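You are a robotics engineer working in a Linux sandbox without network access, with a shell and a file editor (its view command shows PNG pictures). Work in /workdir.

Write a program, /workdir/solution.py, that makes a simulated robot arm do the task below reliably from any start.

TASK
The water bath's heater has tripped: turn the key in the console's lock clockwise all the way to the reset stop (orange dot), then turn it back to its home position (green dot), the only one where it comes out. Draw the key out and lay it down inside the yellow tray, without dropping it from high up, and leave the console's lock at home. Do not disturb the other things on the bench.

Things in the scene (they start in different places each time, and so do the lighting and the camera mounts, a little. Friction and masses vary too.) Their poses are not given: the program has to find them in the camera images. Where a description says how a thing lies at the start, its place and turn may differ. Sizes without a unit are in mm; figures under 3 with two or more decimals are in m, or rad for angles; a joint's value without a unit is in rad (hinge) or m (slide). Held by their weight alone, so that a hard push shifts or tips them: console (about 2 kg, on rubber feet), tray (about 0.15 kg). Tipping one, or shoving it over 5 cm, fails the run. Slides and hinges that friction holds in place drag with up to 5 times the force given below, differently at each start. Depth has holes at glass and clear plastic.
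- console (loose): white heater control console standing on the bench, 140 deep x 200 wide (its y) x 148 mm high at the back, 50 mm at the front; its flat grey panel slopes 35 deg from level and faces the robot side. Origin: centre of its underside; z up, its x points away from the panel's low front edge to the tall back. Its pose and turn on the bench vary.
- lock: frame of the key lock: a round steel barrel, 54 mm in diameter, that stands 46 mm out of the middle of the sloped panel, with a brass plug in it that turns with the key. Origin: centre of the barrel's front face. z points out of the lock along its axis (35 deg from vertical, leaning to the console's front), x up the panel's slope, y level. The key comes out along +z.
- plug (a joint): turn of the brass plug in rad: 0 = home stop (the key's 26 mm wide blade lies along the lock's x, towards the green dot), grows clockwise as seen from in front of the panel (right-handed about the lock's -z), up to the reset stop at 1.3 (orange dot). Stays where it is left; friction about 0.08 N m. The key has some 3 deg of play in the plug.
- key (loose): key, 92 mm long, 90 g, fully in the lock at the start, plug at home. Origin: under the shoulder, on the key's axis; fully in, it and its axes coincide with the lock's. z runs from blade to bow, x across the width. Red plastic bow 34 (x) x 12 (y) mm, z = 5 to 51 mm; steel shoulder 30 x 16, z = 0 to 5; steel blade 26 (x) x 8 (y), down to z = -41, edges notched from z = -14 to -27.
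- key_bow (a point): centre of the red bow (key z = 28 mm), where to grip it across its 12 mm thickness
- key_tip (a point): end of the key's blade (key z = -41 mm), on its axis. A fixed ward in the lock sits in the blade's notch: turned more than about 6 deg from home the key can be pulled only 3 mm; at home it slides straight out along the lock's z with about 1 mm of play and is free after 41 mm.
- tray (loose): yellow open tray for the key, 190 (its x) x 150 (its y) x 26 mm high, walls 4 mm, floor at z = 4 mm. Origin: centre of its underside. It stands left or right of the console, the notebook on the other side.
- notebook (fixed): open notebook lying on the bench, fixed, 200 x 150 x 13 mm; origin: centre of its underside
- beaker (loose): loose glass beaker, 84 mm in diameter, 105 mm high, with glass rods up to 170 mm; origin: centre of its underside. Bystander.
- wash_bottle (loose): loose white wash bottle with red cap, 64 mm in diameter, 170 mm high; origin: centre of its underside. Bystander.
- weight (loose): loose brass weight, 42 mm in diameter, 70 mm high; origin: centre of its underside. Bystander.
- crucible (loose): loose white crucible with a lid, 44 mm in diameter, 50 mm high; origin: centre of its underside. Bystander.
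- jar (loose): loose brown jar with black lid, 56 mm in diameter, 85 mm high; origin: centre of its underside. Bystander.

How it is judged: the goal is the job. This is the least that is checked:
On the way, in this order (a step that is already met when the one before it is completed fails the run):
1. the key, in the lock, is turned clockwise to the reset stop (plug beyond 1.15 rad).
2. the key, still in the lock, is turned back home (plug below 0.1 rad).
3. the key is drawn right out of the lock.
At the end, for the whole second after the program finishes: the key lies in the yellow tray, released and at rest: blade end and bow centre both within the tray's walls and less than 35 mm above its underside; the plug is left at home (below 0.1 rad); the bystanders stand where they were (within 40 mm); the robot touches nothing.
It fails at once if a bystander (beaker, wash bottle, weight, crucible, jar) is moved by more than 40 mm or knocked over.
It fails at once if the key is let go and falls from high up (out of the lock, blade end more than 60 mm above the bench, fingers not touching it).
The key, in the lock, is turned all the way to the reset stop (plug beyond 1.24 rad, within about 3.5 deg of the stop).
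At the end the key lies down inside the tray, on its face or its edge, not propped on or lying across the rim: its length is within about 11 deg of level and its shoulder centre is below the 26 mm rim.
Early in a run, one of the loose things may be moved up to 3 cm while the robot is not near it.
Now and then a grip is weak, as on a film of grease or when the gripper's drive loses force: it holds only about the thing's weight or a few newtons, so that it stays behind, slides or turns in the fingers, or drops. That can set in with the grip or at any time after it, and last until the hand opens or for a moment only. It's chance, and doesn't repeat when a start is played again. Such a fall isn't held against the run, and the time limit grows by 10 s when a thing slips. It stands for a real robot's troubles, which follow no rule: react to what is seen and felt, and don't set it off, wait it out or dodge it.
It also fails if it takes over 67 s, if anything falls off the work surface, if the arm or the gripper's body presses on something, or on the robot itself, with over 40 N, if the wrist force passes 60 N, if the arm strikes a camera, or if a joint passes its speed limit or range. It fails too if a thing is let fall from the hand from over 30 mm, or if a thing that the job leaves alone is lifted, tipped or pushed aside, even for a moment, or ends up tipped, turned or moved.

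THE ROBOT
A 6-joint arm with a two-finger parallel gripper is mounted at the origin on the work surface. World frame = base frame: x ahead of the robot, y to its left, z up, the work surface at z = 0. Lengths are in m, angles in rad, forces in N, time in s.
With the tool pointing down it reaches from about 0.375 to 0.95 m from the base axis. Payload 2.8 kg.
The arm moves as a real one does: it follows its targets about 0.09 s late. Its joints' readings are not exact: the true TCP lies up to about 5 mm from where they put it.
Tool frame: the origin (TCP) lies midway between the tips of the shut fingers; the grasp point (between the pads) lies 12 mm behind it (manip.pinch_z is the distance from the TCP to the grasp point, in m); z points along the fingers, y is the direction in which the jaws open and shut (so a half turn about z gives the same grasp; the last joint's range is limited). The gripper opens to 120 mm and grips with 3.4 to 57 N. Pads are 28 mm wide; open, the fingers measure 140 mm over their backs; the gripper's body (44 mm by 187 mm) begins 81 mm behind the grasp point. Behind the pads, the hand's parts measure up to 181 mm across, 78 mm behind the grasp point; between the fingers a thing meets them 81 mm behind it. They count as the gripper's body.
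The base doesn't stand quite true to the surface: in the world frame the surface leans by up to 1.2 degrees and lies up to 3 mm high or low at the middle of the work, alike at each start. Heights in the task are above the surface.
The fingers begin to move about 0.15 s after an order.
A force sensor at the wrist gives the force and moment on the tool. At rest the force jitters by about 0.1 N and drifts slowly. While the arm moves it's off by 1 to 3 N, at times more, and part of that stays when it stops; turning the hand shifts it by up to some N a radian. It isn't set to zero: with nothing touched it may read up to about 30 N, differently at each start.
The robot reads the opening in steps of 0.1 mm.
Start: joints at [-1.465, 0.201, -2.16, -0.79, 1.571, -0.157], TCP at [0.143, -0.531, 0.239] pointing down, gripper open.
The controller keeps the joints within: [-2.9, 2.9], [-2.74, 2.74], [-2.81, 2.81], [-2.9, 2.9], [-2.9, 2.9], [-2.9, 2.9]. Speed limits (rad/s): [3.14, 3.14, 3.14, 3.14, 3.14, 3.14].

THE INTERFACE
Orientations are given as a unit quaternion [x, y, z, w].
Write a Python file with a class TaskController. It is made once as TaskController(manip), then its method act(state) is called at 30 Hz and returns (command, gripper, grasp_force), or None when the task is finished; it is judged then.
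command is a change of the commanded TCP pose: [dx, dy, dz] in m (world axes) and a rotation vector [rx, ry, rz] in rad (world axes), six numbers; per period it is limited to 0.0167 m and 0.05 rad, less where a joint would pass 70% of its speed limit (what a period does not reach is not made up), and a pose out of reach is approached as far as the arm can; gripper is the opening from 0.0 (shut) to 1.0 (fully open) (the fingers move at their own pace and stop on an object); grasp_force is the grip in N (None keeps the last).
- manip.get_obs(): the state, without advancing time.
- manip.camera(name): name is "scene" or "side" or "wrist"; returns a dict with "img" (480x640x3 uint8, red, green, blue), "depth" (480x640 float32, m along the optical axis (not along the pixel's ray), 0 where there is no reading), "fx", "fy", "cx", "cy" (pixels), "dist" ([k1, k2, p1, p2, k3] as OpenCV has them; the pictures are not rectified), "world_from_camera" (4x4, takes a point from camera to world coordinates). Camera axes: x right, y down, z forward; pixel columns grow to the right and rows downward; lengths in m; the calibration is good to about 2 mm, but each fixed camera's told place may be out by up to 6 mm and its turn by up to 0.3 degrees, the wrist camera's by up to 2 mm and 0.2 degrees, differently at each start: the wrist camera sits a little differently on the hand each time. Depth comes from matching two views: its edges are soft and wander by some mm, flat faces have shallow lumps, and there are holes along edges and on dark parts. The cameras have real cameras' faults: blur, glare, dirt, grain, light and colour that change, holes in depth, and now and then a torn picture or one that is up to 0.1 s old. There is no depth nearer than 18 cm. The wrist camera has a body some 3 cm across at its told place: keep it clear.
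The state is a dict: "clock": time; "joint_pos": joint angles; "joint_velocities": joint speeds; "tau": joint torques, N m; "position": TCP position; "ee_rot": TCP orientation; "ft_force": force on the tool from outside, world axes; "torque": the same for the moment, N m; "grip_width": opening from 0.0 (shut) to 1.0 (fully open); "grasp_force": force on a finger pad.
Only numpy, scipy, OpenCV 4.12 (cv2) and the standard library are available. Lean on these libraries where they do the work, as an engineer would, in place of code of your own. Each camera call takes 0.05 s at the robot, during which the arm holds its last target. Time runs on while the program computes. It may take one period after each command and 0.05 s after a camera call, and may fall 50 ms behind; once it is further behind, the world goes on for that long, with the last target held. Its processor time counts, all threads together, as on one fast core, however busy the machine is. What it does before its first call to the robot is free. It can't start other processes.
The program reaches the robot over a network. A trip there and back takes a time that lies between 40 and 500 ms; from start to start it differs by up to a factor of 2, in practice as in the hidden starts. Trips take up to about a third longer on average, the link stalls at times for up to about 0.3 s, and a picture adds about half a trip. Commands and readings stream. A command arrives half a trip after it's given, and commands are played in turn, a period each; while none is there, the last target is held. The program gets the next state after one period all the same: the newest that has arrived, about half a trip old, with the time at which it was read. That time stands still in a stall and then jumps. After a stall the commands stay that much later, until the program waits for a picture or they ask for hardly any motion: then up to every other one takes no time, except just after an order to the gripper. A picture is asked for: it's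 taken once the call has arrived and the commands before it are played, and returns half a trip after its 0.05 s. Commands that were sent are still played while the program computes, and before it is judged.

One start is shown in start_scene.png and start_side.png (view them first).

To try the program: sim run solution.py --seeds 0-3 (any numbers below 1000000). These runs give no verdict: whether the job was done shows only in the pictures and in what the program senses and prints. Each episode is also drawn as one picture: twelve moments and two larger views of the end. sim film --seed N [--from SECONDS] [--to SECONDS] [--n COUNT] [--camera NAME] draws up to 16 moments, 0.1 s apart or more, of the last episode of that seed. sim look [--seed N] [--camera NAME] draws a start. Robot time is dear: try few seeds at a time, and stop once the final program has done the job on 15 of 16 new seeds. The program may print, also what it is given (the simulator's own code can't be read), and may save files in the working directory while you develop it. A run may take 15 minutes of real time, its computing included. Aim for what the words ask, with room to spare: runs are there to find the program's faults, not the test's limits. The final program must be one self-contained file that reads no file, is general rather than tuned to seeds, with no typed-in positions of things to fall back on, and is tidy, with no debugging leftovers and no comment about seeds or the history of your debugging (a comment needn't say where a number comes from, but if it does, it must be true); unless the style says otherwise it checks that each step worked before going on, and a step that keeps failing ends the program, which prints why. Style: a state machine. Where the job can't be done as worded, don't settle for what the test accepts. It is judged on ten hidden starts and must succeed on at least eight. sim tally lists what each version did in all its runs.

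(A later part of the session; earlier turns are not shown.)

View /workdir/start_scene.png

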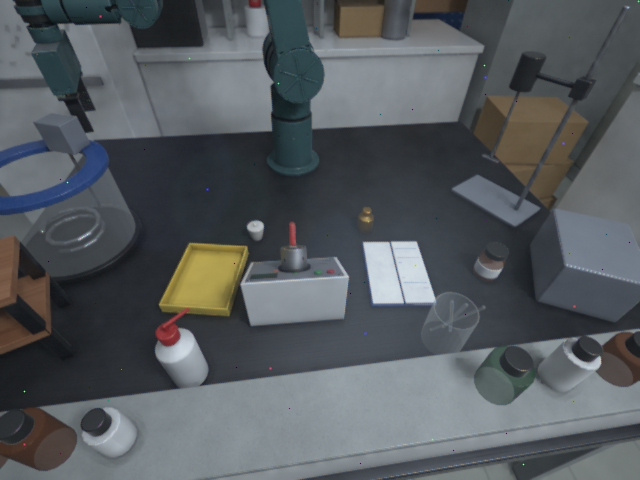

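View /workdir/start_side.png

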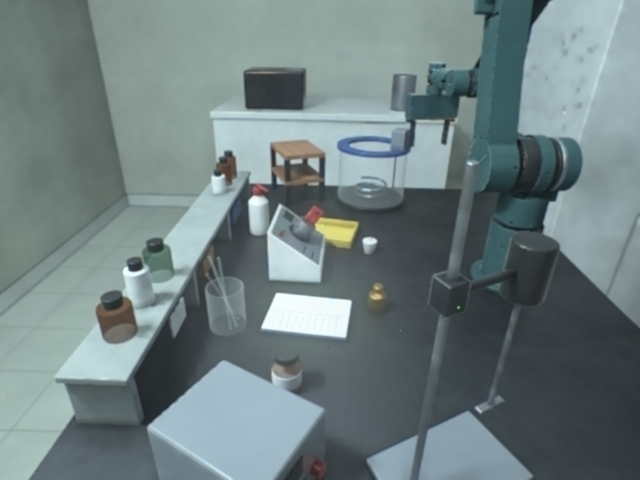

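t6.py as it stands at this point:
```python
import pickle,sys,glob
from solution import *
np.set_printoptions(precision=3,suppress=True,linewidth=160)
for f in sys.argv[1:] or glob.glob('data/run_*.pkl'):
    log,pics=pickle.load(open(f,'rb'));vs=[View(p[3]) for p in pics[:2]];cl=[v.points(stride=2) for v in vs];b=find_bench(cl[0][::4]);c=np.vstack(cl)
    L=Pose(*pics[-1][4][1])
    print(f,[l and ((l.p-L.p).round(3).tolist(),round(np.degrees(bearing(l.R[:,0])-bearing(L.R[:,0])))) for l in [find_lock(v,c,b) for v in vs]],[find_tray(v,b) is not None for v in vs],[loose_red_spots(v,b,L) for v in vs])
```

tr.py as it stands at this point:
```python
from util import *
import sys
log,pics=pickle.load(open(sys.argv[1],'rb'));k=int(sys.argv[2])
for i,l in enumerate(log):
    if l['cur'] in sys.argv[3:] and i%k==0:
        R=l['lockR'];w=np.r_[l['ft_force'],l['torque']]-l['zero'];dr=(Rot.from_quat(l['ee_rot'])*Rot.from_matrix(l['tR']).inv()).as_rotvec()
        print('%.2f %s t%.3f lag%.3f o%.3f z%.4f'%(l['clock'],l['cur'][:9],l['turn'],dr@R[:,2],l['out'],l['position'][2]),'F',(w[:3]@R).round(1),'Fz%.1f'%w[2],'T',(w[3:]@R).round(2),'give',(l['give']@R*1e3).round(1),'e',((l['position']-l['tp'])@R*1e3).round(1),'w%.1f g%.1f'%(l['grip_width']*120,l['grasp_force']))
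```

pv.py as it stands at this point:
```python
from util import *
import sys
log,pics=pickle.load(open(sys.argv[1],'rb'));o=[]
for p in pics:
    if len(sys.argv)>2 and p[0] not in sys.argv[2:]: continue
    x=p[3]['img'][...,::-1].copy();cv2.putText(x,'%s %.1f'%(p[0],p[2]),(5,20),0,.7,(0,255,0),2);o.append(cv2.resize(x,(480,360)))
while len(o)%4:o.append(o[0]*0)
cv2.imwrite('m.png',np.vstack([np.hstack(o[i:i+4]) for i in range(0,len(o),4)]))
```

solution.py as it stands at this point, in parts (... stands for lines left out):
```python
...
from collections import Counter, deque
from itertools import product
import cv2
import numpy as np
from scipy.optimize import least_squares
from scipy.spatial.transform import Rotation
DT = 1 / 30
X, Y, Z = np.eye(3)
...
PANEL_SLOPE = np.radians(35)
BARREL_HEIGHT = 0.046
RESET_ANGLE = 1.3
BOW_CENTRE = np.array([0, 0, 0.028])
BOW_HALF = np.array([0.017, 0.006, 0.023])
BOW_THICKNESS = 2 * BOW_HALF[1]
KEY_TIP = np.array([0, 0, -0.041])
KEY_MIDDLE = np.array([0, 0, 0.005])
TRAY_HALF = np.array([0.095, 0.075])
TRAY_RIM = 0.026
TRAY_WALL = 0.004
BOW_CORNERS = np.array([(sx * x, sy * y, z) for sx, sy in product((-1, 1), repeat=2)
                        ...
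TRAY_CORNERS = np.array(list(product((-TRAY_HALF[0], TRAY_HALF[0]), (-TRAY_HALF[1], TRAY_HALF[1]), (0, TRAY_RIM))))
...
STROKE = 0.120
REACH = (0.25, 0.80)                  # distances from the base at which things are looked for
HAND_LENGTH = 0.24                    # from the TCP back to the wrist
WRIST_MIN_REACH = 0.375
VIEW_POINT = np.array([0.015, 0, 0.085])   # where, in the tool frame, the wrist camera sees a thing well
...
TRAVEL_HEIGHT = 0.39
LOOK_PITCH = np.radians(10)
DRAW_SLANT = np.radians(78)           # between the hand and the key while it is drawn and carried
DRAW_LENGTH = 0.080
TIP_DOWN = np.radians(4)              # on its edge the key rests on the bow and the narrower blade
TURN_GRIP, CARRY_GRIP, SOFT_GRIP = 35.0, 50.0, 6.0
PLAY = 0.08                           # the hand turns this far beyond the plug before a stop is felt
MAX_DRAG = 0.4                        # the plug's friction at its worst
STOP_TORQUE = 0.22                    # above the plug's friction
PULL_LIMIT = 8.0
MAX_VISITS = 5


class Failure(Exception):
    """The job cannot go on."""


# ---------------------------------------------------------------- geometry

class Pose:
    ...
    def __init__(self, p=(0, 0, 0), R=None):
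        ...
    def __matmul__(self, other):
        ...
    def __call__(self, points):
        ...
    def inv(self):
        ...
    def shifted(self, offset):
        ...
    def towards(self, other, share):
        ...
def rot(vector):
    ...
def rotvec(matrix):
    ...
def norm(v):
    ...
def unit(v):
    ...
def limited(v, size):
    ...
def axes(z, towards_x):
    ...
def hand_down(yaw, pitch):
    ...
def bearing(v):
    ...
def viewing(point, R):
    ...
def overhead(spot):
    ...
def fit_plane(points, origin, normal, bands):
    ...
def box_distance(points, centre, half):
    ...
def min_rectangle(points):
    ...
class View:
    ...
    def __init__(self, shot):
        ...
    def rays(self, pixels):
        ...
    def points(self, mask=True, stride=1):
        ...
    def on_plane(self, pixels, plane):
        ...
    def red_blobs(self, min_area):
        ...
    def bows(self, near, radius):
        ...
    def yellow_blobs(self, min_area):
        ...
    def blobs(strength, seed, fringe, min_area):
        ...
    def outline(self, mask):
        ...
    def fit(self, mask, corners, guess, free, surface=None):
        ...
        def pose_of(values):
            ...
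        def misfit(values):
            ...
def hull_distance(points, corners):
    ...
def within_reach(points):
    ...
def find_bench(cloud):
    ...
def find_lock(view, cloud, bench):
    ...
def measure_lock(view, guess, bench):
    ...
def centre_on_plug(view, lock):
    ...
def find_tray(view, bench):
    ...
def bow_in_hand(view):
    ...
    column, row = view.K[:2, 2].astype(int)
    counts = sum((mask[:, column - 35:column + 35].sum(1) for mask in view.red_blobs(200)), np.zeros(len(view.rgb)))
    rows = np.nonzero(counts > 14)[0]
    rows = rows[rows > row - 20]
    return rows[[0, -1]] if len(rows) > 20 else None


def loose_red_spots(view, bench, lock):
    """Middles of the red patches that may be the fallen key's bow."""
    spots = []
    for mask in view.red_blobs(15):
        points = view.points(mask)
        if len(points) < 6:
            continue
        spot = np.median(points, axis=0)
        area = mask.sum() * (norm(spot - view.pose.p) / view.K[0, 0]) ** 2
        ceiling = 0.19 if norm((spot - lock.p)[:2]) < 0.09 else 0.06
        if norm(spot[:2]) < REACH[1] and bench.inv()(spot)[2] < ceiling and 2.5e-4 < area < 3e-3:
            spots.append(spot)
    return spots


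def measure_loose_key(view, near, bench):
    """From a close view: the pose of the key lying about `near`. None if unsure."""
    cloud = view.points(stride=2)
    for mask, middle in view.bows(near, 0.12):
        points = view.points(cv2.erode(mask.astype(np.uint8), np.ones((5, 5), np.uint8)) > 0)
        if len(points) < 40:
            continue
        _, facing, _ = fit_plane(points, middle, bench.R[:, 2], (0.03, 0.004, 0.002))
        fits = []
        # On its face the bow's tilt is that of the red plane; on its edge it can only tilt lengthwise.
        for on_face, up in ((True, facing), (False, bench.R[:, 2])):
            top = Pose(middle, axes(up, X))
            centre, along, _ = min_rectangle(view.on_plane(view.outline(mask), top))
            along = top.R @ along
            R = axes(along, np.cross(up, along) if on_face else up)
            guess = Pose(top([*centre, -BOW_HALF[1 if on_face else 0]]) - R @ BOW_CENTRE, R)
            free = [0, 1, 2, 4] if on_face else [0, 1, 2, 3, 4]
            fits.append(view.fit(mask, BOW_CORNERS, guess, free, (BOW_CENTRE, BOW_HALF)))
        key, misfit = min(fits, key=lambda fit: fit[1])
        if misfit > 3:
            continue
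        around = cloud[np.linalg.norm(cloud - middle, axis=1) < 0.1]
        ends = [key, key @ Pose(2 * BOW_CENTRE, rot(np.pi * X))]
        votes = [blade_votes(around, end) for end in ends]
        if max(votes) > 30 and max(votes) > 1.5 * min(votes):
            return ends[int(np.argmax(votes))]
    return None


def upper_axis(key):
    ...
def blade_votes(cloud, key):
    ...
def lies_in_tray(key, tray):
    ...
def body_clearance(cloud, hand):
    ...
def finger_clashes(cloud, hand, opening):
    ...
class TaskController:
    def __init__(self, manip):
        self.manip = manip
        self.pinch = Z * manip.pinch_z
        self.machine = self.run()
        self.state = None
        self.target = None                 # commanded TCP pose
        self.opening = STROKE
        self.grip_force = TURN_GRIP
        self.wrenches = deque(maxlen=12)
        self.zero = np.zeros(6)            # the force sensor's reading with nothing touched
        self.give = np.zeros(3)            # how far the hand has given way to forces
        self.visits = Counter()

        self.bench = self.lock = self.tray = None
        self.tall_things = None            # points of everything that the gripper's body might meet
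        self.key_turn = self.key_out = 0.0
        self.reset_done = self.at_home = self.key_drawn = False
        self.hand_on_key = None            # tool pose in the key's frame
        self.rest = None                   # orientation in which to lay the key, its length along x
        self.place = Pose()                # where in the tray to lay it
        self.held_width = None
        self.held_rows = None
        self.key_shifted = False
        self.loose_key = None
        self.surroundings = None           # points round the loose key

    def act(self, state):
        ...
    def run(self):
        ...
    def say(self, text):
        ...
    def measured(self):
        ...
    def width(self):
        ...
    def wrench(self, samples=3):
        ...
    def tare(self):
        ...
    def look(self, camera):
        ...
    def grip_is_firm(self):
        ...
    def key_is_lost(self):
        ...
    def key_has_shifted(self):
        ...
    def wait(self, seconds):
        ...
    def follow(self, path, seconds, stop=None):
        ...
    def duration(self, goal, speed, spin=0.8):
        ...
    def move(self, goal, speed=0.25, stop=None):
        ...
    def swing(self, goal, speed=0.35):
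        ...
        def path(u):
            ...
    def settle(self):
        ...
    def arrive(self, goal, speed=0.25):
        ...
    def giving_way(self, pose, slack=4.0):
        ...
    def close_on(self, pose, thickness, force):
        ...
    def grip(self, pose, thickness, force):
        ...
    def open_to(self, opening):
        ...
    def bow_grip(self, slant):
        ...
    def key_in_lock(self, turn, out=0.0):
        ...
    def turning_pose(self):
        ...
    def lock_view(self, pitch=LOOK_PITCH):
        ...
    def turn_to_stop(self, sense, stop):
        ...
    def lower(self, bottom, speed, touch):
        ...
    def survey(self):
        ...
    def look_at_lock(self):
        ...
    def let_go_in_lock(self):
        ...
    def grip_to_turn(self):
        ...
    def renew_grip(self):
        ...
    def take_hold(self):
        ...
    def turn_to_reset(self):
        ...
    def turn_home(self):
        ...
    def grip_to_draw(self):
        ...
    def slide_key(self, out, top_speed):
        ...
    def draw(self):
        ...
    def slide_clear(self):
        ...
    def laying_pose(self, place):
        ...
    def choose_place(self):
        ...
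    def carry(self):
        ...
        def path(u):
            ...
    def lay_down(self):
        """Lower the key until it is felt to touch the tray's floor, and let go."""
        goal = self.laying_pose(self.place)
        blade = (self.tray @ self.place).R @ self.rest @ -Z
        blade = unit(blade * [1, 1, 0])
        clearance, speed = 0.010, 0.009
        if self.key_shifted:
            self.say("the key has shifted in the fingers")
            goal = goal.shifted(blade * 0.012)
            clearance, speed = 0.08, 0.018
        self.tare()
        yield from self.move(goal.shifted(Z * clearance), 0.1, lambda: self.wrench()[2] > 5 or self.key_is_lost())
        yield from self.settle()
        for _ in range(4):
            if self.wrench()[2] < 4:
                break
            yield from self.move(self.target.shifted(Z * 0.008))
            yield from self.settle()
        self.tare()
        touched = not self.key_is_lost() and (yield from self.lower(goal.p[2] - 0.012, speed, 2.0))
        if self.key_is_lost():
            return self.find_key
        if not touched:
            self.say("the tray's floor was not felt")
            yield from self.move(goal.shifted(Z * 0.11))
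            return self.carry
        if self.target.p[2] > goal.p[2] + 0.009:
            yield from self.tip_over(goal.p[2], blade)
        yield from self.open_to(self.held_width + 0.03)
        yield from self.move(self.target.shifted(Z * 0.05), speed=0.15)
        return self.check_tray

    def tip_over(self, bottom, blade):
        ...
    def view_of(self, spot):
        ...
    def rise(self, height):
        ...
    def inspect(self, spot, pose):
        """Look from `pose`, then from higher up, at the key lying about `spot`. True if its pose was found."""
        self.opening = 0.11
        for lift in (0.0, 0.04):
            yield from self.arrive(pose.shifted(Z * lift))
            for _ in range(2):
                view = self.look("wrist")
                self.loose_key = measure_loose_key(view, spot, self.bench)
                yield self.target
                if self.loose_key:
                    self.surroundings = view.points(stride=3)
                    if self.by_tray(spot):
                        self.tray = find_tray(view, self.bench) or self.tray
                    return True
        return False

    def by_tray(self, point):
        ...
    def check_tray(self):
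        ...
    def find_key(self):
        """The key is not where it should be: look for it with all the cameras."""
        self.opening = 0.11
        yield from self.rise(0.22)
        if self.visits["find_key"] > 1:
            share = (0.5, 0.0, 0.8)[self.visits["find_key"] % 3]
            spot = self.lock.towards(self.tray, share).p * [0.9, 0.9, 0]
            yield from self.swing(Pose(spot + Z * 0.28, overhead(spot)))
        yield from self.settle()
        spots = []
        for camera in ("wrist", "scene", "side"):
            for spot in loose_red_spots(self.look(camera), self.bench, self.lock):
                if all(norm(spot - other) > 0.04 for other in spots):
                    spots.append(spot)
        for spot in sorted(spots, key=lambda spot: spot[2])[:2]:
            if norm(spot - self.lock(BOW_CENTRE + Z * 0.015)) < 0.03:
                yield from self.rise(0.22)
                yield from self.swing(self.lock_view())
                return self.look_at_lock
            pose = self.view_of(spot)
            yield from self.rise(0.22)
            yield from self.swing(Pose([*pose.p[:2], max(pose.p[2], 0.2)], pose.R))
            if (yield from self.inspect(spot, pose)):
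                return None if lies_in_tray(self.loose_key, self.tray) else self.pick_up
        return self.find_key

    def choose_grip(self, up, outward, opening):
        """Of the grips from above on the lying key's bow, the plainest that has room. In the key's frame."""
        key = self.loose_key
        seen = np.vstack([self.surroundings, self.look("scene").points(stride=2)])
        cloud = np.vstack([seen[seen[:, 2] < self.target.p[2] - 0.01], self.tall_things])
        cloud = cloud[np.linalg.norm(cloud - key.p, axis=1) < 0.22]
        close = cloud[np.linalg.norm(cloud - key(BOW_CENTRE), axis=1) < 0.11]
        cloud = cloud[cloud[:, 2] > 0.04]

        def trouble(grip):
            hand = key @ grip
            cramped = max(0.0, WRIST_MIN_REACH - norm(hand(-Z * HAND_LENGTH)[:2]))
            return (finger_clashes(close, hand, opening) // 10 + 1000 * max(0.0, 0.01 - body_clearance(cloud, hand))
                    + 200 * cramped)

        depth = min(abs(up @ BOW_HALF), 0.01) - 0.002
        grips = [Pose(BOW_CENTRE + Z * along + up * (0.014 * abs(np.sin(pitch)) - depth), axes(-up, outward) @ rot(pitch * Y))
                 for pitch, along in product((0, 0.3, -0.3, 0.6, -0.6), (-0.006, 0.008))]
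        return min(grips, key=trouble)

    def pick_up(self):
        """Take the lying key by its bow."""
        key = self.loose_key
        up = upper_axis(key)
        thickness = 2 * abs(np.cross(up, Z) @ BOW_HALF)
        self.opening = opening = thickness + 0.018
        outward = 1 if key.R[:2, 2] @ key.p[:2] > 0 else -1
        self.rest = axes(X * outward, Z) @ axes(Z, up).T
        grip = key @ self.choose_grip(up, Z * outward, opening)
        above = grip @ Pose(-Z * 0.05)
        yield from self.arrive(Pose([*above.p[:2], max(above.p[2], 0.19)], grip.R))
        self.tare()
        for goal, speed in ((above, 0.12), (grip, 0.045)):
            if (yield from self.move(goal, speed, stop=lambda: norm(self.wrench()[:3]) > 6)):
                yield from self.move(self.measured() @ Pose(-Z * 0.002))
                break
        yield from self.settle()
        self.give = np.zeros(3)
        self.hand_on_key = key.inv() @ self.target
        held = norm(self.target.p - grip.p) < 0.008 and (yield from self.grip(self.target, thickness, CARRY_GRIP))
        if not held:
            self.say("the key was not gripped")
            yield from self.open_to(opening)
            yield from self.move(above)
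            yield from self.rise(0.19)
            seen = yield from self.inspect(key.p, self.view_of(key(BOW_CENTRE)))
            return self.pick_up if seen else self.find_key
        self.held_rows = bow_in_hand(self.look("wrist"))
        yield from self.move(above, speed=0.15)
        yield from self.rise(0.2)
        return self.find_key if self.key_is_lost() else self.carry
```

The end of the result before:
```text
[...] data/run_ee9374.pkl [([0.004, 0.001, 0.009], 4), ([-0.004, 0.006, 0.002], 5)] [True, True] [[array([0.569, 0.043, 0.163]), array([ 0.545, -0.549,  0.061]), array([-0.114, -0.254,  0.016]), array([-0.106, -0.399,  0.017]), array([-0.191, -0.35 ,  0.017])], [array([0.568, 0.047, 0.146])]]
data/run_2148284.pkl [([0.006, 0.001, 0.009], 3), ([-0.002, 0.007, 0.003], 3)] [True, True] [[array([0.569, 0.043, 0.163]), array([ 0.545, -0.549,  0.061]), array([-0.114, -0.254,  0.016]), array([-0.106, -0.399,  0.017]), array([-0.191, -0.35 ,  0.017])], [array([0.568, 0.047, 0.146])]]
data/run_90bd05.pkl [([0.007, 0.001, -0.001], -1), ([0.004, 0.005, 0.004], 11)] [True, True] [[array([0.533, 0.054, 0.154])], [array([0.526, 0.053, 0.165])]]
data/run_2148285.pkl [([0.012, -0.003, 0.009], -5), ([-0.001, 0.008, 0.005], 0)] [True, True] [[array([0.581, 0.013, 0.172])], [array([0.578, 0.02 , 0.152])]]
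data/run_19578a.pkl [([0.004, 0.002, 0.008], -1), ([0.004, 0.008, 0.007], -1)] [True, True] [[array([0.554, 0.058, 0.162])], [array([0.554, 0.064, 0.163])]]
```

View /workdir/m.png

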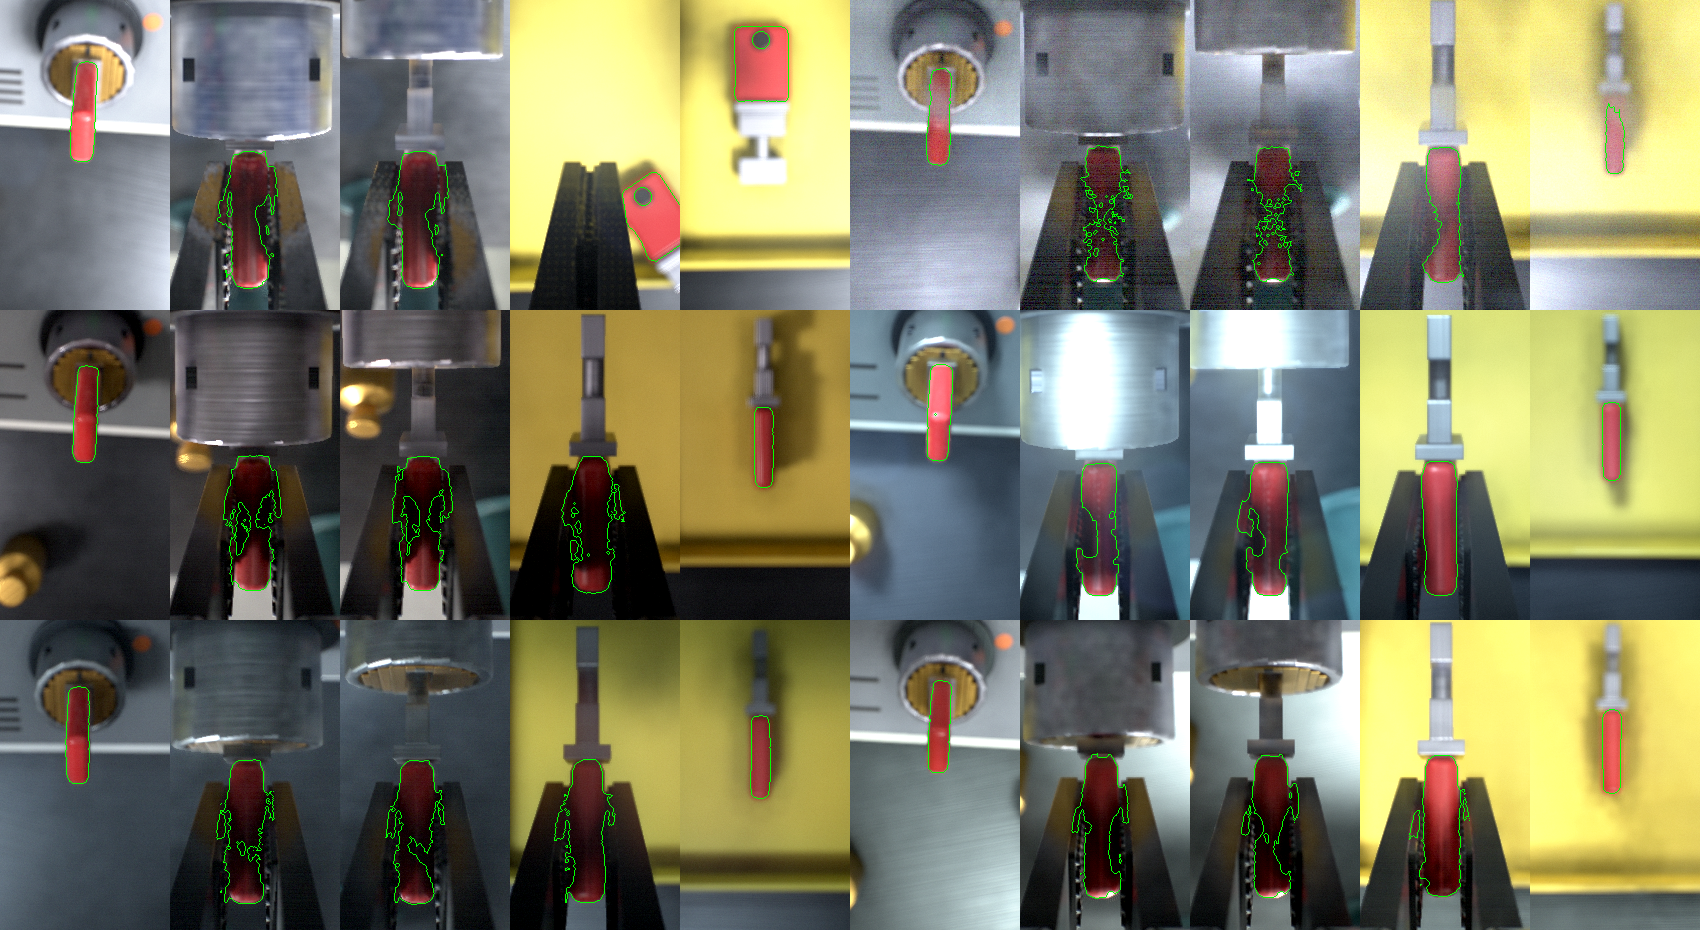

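```bash
cd /workdir; python3 - <<'E'
s=open('solution.py').read()
def rep(a,b):
    global s
    assert s.count(a)==1,a
    s=s.replace(a,b)
def between(a,b,new):
    global s
    i=s.index(a);j=s.index(b,i) if b else len(s)
    s=s[:i]+new+s[j:]
between("def loose_red_spots","def measure_loose_key",'''def loose_red_spots(view, bench, lock):
    """(amount of red, middle) of each patch that may be the fallen key's bow."""
    spots = []
    for mask in view.red_blobs(15):
        points = view.points(mask)
        if len(points) < 6:
            continue
        spot = np.median(points, axis=0)
        area = mask.sum() * (norm(spot - view.pose.p) / view.K[0, 0]) ** 2
        r, g, _ = view.rgb[mask].mean(0)
        ceiling = 0.19 if norm((spot - lock.p)[:2]) < 0.09 else 0.06
        if within_reach(spot) and bench.inv()(spot)[2] < ceiling and 2.5e-4 < area < 3e-3 and r - g > 18:
            spots.append((area * (r - g) / r, spot))
    return spots


''')
between("        spots = []\n        for camera","            if norm(spot - self.lock(BOW",'''        seen = [found for camera in ("wrist", "scene", "side")
                for found in loose_red_spots(self.look(camera), self.bench, self.lock)]
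        spots = []
        for _, spot in sorted(seen, key=lambda found: -found[0]):
            near_route = min(norm(spot - self.lock.towards(self.tray, u).p) for u in (0, 0.5, 1)) < 0.25
            if near_route and all(norm(spot - other) > 0.04 for other in spots):
                spots.append(spot)
        for spot in spots[:2]:
''')
rep("        if len(points) < 40:\n            continue\n        _, facing","        if len(points) < 40 or (view.depth[mask] > 0).mean() < 0.6:\n            continue\n        _, facing")
rep('''        self.opening = 0.11
        yield from self.rise(0.22)
''','''        if self.key_laid and self.state["clock"] > TIME_LIMIT - 14:
            raise Failure("the key was laid in the tray, but there is no time left to confirm that by sight")
        self.opening = 0.11
        yield from self.rise(0.22)
''')
rep("self.at_home = self.key_drawn = False","self.at_home = self.key_drawn = self.key_laid = False")
rep("        yield from self.open_to(self.held_width + 0.03)\n","        yield from self.open_to(self.held_width + 0.03)\n        self.key_laid = True\n")
rep("        key = self.loose_key\n        up = upper_axis(key)\n        thickness","        key = self.loose_key\n        self.key_laid = False\n        up = upper_axis(key)\n        thickness")
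rep("MAX_VISITS = 5\n","MAX_VISITS = 5\nTIME_LIMIT = 67.0\n")
open('solution.py','w').write(s)
E
python3 t6.py | cut -c1-250; source inj.sh; inj 10 "[('carry',0.3,2.4,None,3.4)]"; inj 11 "[('carry',0.3,0.2,20,3.4)]"
```

```text
data/run_5750a0.pkl [([0.011, 0.002, 0.007], 2), ([0.002, 0.013, 0.002], 3)] [True, True] [[(np.float64(0.00012975142921770367), array([ 0.551, -0.014,  0.168]))], [(np.float64(0.001011295254071223), array([ 0.541, -0.003,  0.162]))]]
data/run_5f00bb.pkl [([0.004, 0.005, 0.006], -1), ([-0.001, 0.009, 0.005], 0)] [True, True] [[(np.float64(0.0004948006833463548), array([ 0.572, -0.027,  0.165]))], [(np.float64(0.0009741991922111673), array([ 0.577, -0.023,  0.149]))]]
data/run_2147708.pkl [([0.011, -0.0, 0.003], 0), ([0.005, 0.005, 0.0], 1)] [True, True] [[(np.float64(0.00024133565230796835), array([0.549, 0.044, 0.162]))], [(np.float64(0.0007924675347201982), array([0.544, 0.049, 0.158]))]]
data/run_ee9374.pkl [([0.004, 0.001, 0.009], 4), ([-0.004, 0.006, 0.002], 5)] [True, True] [[(np.float64(0.0004685810754786774), array([0.569, 0.043, 0.163])), (np.float64(0.0005640364368276726), array([ 0.545, -0.549,  0.061]))], [(np.float64(0.0010
data/run_2148284.pkl [([0.006, 0.001, 0.009], 3), ([-0.002, 0.007, 0.003], 3)] [True, True] [[(np.float64(0.0004685810754786774), array([0.569, 0.043, 0.163])), (np.float64(0.0005640364368276726), array([ 0.545, -0.549,  0.061]))], [(np.float64(0.001
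data/run_90bd05.pkl [([0.007, 0.001, -0.001], -1), ([0.004, 0.005, 0.004], 11)] [True, True] [[(np.float64(0.0005470683791082196), array([0.533, 0.054, 0.154]))], [(np.float64(0.00045999986259966997), array([0.526, 0.053, 0.165]))]]
data/run_2148285.pkl [([0.012, -0.003, 0.009], -5), ([-0.001, 0.008, 0.005], 0)] [True, True] [[(np.float64(0.00023576529002492522), array([0.581, 0.013, 0.172]))], [(np.float64(0.0011216195011750408), array([0.578, 0.02 , 0.152]))]]
data/run_19578a.pkl [([0.004, 0.002, 0.008], -1), ([0.004, 0.008, 0.007], -1)] [True, True] [[(np.float64(0.00041088383242639205), array([0.554, 0.058, 0.162]))], [(np.float64(0.0006237568450135879), array([0.554, 0.064, 0.163]))]]
seed 10: ran (36.91 s)
  peaks (forces smoothed over 0.04 s; joint_speed as a share of its limit): {'wrist_N': 12.13, 'joint_speed': 0.52}
  printed:
    LOG data/run_2a1290.pkl
      0.0 s  survey
      4.2 s  look_at_lock
       lock [ 0.5994 -0.0248  0.1449] -11.5 tray [ 0.446  0.314 -0.001] -6.0
      6.1 s  grip_to_turn
       lock [ 0.5885 -0.0276  0.1364] turn 0.000 out 0.0000 give [0. 0. 0.] w 0.0700 q [-0.18  0.2  -2.28 -1.08  1.57  0.02]
      9.2 s  turn_to_reset
       lock [ 0.5885 -0.0276  0.1364] turn 0.000 out 0.0000 give [-0.  -0.1 -0. ] w 0.0119 q [-0.17  0.87 -2.4  -2.29  1.52  0.04]
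     13.2 s  turn_home
       lock [ 0.5885 -0.0276  0.1364] turn 1.428 out 0.0000 give [ 1.3 -1.  -0.5] w 0.0120 q [-0.17  0.87 -2.39 -2.3   1.53  1.43]
     17.9 s  grip_to_draw
       lock [ 0.5881 -0.0295  0.1364] turn -0.046 out 0.0000 give [ 0.3 -2.   1.7] w 0.0119 q [-0.18  0.86 -2.4  -2.29  1.53 -0.06]
     22.9 s  draw
       lock [ 0.5881 -0.0295  0.1364] turn -0.046 out 0.0000 give [0. 0. 0.] w 0.0118 q [-0.19  0.69 -1.42  0.22  1.55  0.03]
     26.3 s  carry
       lock [ 0.5881 -0.0295  0.1364] turn -0.046 out 0.0799 give [0. 0. 0.] w 0.0118 q [-0.18  0.52 -1.51  0.3   1.55  0.04]
    INJECT ('carry', 0.3, 2.4, None, 3.4) 26.6
     29.1 s  lay_down
       place [0. 0. 0.] [0. 0. 0.] q [ 0.47  0.5  -2.38 -1.42  1.49  0.58]
     32.9 s  the key hangs down; laying it over
     34.5 s  check_tray
     35.5 s  done: the lock is reset and at home, and the key lies in the tray
       key in tray [0.007 0.002 0.021] tilt -0.3 [1. 0. 0.]
seed 10 drawn, picture: /workdir/pics/film_13_10.png
1 run
seed 11: ran (49.8 s, 0.07 s of it while the program computed)
  peaks (forces smoothed over 0.04 s; joint_speed as a share of its limit): {'wrist_N': 8.55, 'joint_speed': 0.54}
  printed:
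    LOG data/run_8dd58e.pkl
      0.0 s  survey
      4.2 s  look_at_lock
       lock [0.5312 0.0059 0.143 ] -16.1 tray [ 0.578  0.355 -0.004] 0.4
      5.8 s  grip_to_turn
       lock [0.522  0.0068 0.1362] turn 0.000 out 0.0000 give [0. 0. 0.] w 0.0700 q [-0.12  0.07 -2.45 -1.12  1.54  0.15]
      9.4 s  turn_to_reset
       lock [0.522  0.0068 0.1362] turn 0.000 out 0.0000 give [0. 0. 0.] w 0.0119 q [-0.08  0.92 -2.56 -2.49  1.43  0.17]
     13.0 s  turn_home
       lock [0.522  0.0068 0.1362] turn 1.398 out 0.0000 give [ 1.   1.2 -0.6] w 0.0119 q [-0.08  0.91 -2.55 -2.49  1.43  1.56]
     17.6 s  grip_to_draw
       lock [0.5225 0.0082 0.1362] turn -0.032 out 0.0000 give [1.2 1.1 0.2] w 0.0119 q [-0.08  0.91 -2.55 -2.49  1.42  0.12]
     22.3 s  draw
       lock [0.5225 0.0082 0.1362] turn -0.032 out 0.0000 give [0. 0. 0.] w 0.0118 q [-0.17  0.55 -1.67  0.11  1.62  0.11]
     25.8 s  carry
       lock [0.5225 0.0082 0.1362] turn -0.032 out 0.0799 give [0. 0. 0.] w 0.0118 q [-0.16  0.37 -1.74  0.21  1.63  0.11]
    INJECT ('carry', 0.3, 0.2, 20, 3.4) 26.1
     26.6 s  find_key
     30.6 s  pick_up
       loose key [0.317 0.049 0.01 ] [ 0.99 -0.13 -0.06] [-0. -1. -0.]
     38.9 s  carry
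       lock [0.5225 0.0082 0.1362] turn -0.032 out 0.0799 give [0. 0. 0.] w 0.0337 q [-0.1  -0.1  -2.66 -0.93  1.54  0.03]
     42.1 s  lay_down
       place [0. 0. 0.] [0. 0. 0.] q [ 0.44  0.73 -1.74 -0.88  1.56  0.44]
     46.5 s  check_tray
     48.4 s  done: the lock is reset and at home, and the key lies in the tray
       key in tray [-0.003  0.001  0.011] tilt -2.1 [-0. -1. -0.]
seed 11 drawn, picture: /workdir/pics/film_14_11.png
1 run
```

```bash
cd /workdir; python3 tr.py data/run_2a1290.pkl 4 lay_down | cut -c1-170; python3 pv.py data/run_2a1290.pkl draw carry check_tray; sim film --seed 11 --from 26 --to 44 --n 16 --camera side
```

View /workdir/m.png

```text
29.27 lay_down t-0.046 lag0.000 o0.080 z0.1238 F [-0.2 -0.1  0.1] Fz-0.0 T [ 0.  0. -0.] give [0. 0. 0.] e [0.4 0.1 0.8] w12.0 g3.4
29.41 lay_down t-0.046 lag-0.000 o0.080 z0.1237 F [ 0.2 -0.1  0.3] Fz0.3 T [-0.01  0.    0.01] give [0. 0. 0.] e [3.  0.4 4.2] w11.8 g50.0
29.53 lay_down t-0.046 lag-0.000 o0.080 z0.1218 F [ 0.3  0.  -0. ] Fz0.2 T [-0.   -0.01 -0.01] give [0. 0. 0.] e [6.2 0.9 8.6] w11.8 g50.0
29.68 lay_down t-0.046 lag-0.000 o0.080 z0.1155 F [-0.3 -0.1 -0. ] Fz-0.2 T [ 0.02 -0.01  0.02] give [0. 0. 0.] e [ 8.1  1.3 11.9] w11.8 g50.0
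29.81 lay_down t-0.046 lag-0.000 o0.080 z0.1066 F [ 0.4 -0.2  1.1] Fz1.1 T [ 0.   -0.   -0.02] give [0. 0. 0.] e [ 9.6  1.7 14.6] w11.8 g50.0
29.94 lay_down t-0.046 lag0.001 o0.080 z0.0955 F [0.  0.3 0.4] Fz0.3 T [-0.01 -0.01 -0.01] give [0. 0. 0.] e [10.4  2.2 16.4] w11.8 g50.0
30.07 lay_down t-0.046 lag0.002 o0.080 z0.0827 F [ 0.6 -0.6  0.2] Fz0.5 T [ 0.01 -0.    0.  ] give [0. 0. 0.] e [10.2  2.5 17.2] w11.8 g50.0
30.21 lay_down t-0.046 lag0.003 o0.080 z0.0688 F [ 0.4 -0.1 -1.1] Fz-0.7 T [ 0.02 -0.01  0.01] give [0. 0. 0.] e [ 8.7  1.7 16.8] w11.8 g50.0
30.33 lay_down t-0.046 lag0.005 o0.080 z0.0556 F [ 0.1 -0.2 -0.9] Fz-0.7 T [ 0.01 -0.01  0.01] give [0. 0. 0.] e [ 6.2  0.4 15.9] w11.8 g50.0
30.48 lay_down t-0.046 lag0.006 o0.080 z0.0422 F [-0.1 -0.   0.6] Fz0.5 T [-0.02  0.02  0.01] give [0. 0. 0.] e [ 2.7 -0.8 12.6] w11.8 g50.0
30.61 lay_down t-0.046 lag0.004 o0.080 z0.0331 F [-0.2  0.1 -0.6] Fz-0.6 T [-0.   -0.01 -0.01] give [0. 0. 0.] e [ 2.7 -0.2  8.8] w11.8 g50.0
30.74 lay_down t-0.046 lag0.002 o0.080 z0.0263 F [ 0.2 -0.1  0.1] Fz0.2 T [-0.01  0.01  0.01] give [0. 0. 0.] e [ 1.5 -0.2  4.5] w11.8 g50.0
30.88 lay_down t-0.046 lag0.001 o0.080 z0.0227 F [ 1.7 -0.7  3. ] Fz3.4 T [-0.05 -0.09  0.03] give [0. 0. 0.] e [ 0.4 -0.2  1. ] w11.8 g50.0
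31.00 lay_down t-0.046 lag-0.000 o0.080 z0.0224 F [ 1.7 -0.2  4.7] Fz4.9 T [-0.05 -0.13  0.  ] give [0. 0. 0.] e [0.9 0.2 0.3] w11.8 g50.0
31.14 lay_down t-0.046 lag-0.000 o0.080 z0.0224 F [ 1.8 -0.1  4.7] Fz4.9 T [-0.03 -0.13 -0.01] give [0. 0. 0.] e [0.9 0.2 0.3] w11.8 g50.0
31.27 lay_down t-0.046 lag-0.001 o0.080 z0.0224 F [ 1.7 -0.1  4.6] Fz4.8 T [-0.02 -0.15 -0.  ] give [0. 0. 0.] e [-1.3  0.3 -3. ] w11.8 g50.0
31.41 lay_down t-0.046 lag-0.001 o0.080 z0.0225 F [1.9 0.3 3.1] Fz3.6 T [ 0.05 -0.31 -0.02] give [0. 0. 0.] e [-3.5  0.3 -6.2] w11.8 g50.0
31.54 lay_down t-0.046 lag-0.001 o0.080 z0.0271 F [ 0.  -0.7  0.5] Fz0.5 T [ 0.02 -0.03 -0.02] give [0. 0. 0.] e [-0.2  1.4 -2.9] w11.8 g50.0
31.67 lay_down t-0.046 lag-0.001 o0.080 z0.0290 F [-0.   0.7  0.3] Fz0.2 T [-0.02  0.03  0.  ] give [0. 0. 0.] e [ 0.5  0.9 -1.1] w11.8 g50.0
31.81 lay_down t-0.046 lag-0.000 o0.080 z0.0291 F [ 0.3 -0.1 -0.1] Fz0.1 T [0.   0.01 0.01] give [0. 0. 0.] e [ 0.   0.3 -0.6] w11.8 g50.0
31.89 lay_down t-0.046 lag-0.000 o0.080 z0.0292 F [ 0.   0.  -0.1] Fz-0.0 T [ 0.01  0.   -0.  ] give [0. 0. 0.] e [0.3 0.2 0.1] w11.8 g50.0
32.08 lay_down t-0.046 lag-0.000 o0.080 z0.0294 F [ 0.1 -0.  -0.3] Fz-0.2 T [-0.01 -0.   -0.  ] give [0. 0. 0.] e [1.  0.1 1.2] w11.8 g50.0
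32.21 lay_down t-0.046 lag-0.000 o0.080 z0.0294 F [-0.1 -0.2 -0.3] Fz-0.3 T [ 0.01 -0.01 -0.01] give [0. 0. 0.] e [1.7 0.1 2.2] w11.8 g50.0
32.34 lay_down t-0.046 lag0.000 o0.080 z0.0287 F [-0.1 -0.3 -0.1] Fz-0.1 T [ 0.03 -0.05 -0.01] give [0. 0. 0.] e [ 1.8 -0.1  2.8] w11.8 g50.0
32.47 lay_down t-0.046 lag0.001 o0.080 z0.0266 F [-0.2 -0.2  0.2] Fz0.0 T [ 0.   -0.04 -0.02] give [0. 0. 0.] e [ 0.7 -0.7  2.4] w11.8 g50.0
32.61 lay_down t-0.046 lag0.001 o0.080 z0.0243 F [-0.3 -0.4  0.7] Fz0.4 T [ 0.   -0.01 -0.01] give [0. 0. 0.] e [-0.5 -1.3  1.9] w11.8 g50.0
32.68 lay_down t-0.046 lag0.001 o0.080 z0.0234 F [-0.3 -0.1  0.4] Fz0.2 T [-0.01  0.   -0.01] give [0. 0. 0.] e [-0.6 -1.5  2.3] w11.8 g50.0
32.88 lay_down t-0.046 lag0.000 o0.080 z0.0227 F [ 0.9 -0.6  2.8] Fz2.8 T [-0.06 -0.12 -0.  ] give [0. 0. 0.] e [-0.1 -0.5  0.6] w11.8 g50.0
33.01 lay_down t-0.046 lag-0.001 o0.080 z0.0225 F [ 1.6 -0.9  4.8] Fz4.9 T [-0.04 -0.19  0.01] give [0. 0. 0.] e [3.9 0.  4.2] w11.8 g50.0
33.14 lay_down t-0.046 lag-0.000 o0.080 z0.0213 F [-0.2 -0.8  1.5] Fz1.2 T [ 0.02 -0.19 -0.01] give [0. 0. 0.] e [ 5.5 -0.2  6.7] w12.0 g6.0
33.27 lay_down t-0.046 lag-0.001 o0.080 z0.0178 F [ 1.6 -1.1  7.9] Fz7.4 T [-0.11  0.13  0.04] give [0. 0. 0.] e [ 3.3 -0.   4. ] w12.0 g6.0
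33.40 lay_down t-0.046 lag-0.002 o0.080 z0.0142 F [ 4.8 -1.1 11.8] Fz12.4 T [-0.17  0.01  0.07] give [0. 0. 0.] e [2.  0.4 0.5] w12.0 g6.0
33.54 lay_down t-0.046 lag-0.002 o0.080 z0.0139 F [ 4.5 -2.  12.2] Fz12.6 T [-0.26  0.14  0.14] give [0. 0. 0.] e [1.9 0.4 0.2] w12.0 g6.0
33.67 lay_down t-0.046 lag-0.002 o0.080 z0.0139 F [ 4.7 -1.8 11.8] Fz12.4 T [-0.28  0.13  0.14] give [0. 0. 0.] e [1.9 0.4 0.2] w12.0 g6.0
33.81 lay_down t-0.046 lag-0.002 o0.080 z0.0139 F [ 4.7 -1.8 12. ] Fz12.5 T [-0.28  0.13  0.15] give [0. 0. 0.] e [1.9 0.4 0.2] w12.0 g6.0
33.94 lay_down t-0.046 lag-0.000 o0.080 z0.0120 F [-0.9 -0.9  0.1] Fz-0.4 T [-0.06  0.07  0.04] give [0. 0. 0.] e [-0.4 -0.7 -0.6] w25.5 g0.0
34.08 lay_down t-0.046 lag-0.000 o0.080 z0.0121 F [ 0.  -0.6  0.5] Fz0.4 T [ 0. -0. -0.] give [0. 0. 0.] e [-2.6 -0.4 -4.1] w40.7 g0.0
34.21 lay_down t-0.046 lag-0.000 o0.080 z0.0122 F [ 0.1 -0.5  1.3] Fz1.1 T [-0.02 -0.01  0.01] give [0. 0. 0.] e [-11.5  -0.1 -17.1] w41.7 g0.0
34.34 lay_down t-0.046 lag-0.000 o0.080 z0.0197 F [-0.1  0.2  0.5] Fz0.3 T [ 0.04 -0.07 -0.02] give [0. 0. 0.] e [-16.8   1.  -27.1] w41.8 g0.0
34.48 lay_down t-0.046 lag-0.001 o0.080 z0.0390 F [-0.3  0.2  1.5] Fz1.1 T [ 0.02 -0.04 -0.02] give [0. 0. 0.] e [-11.3   1.6 -20.4] w41.8 g0.0
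picture: /workdir/pics/part_0_11.png
```

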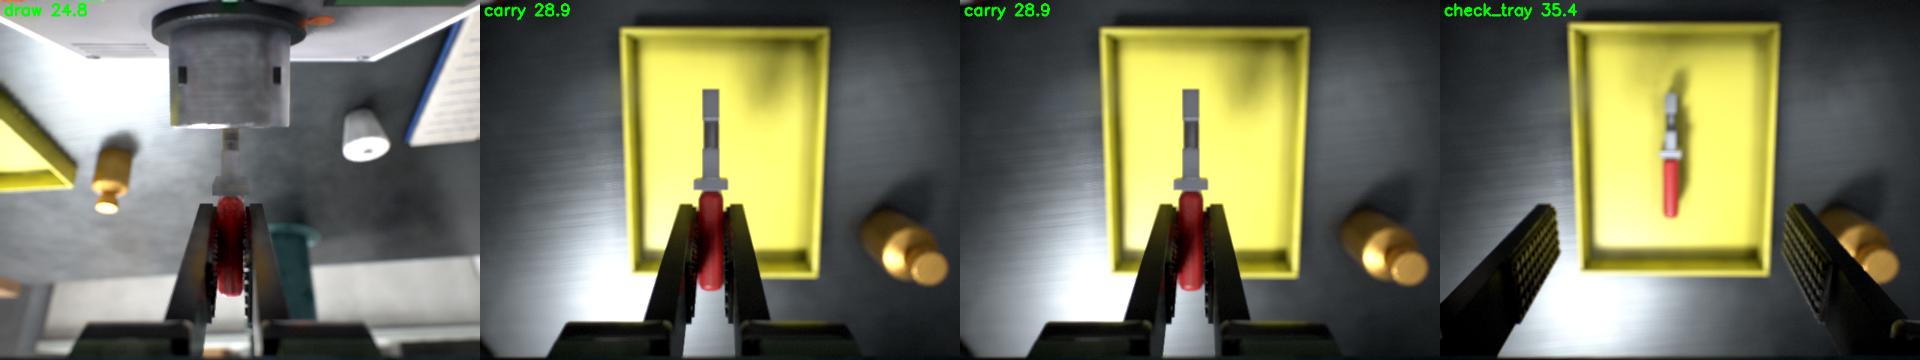

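View /workdir/pics/part_0_11.png

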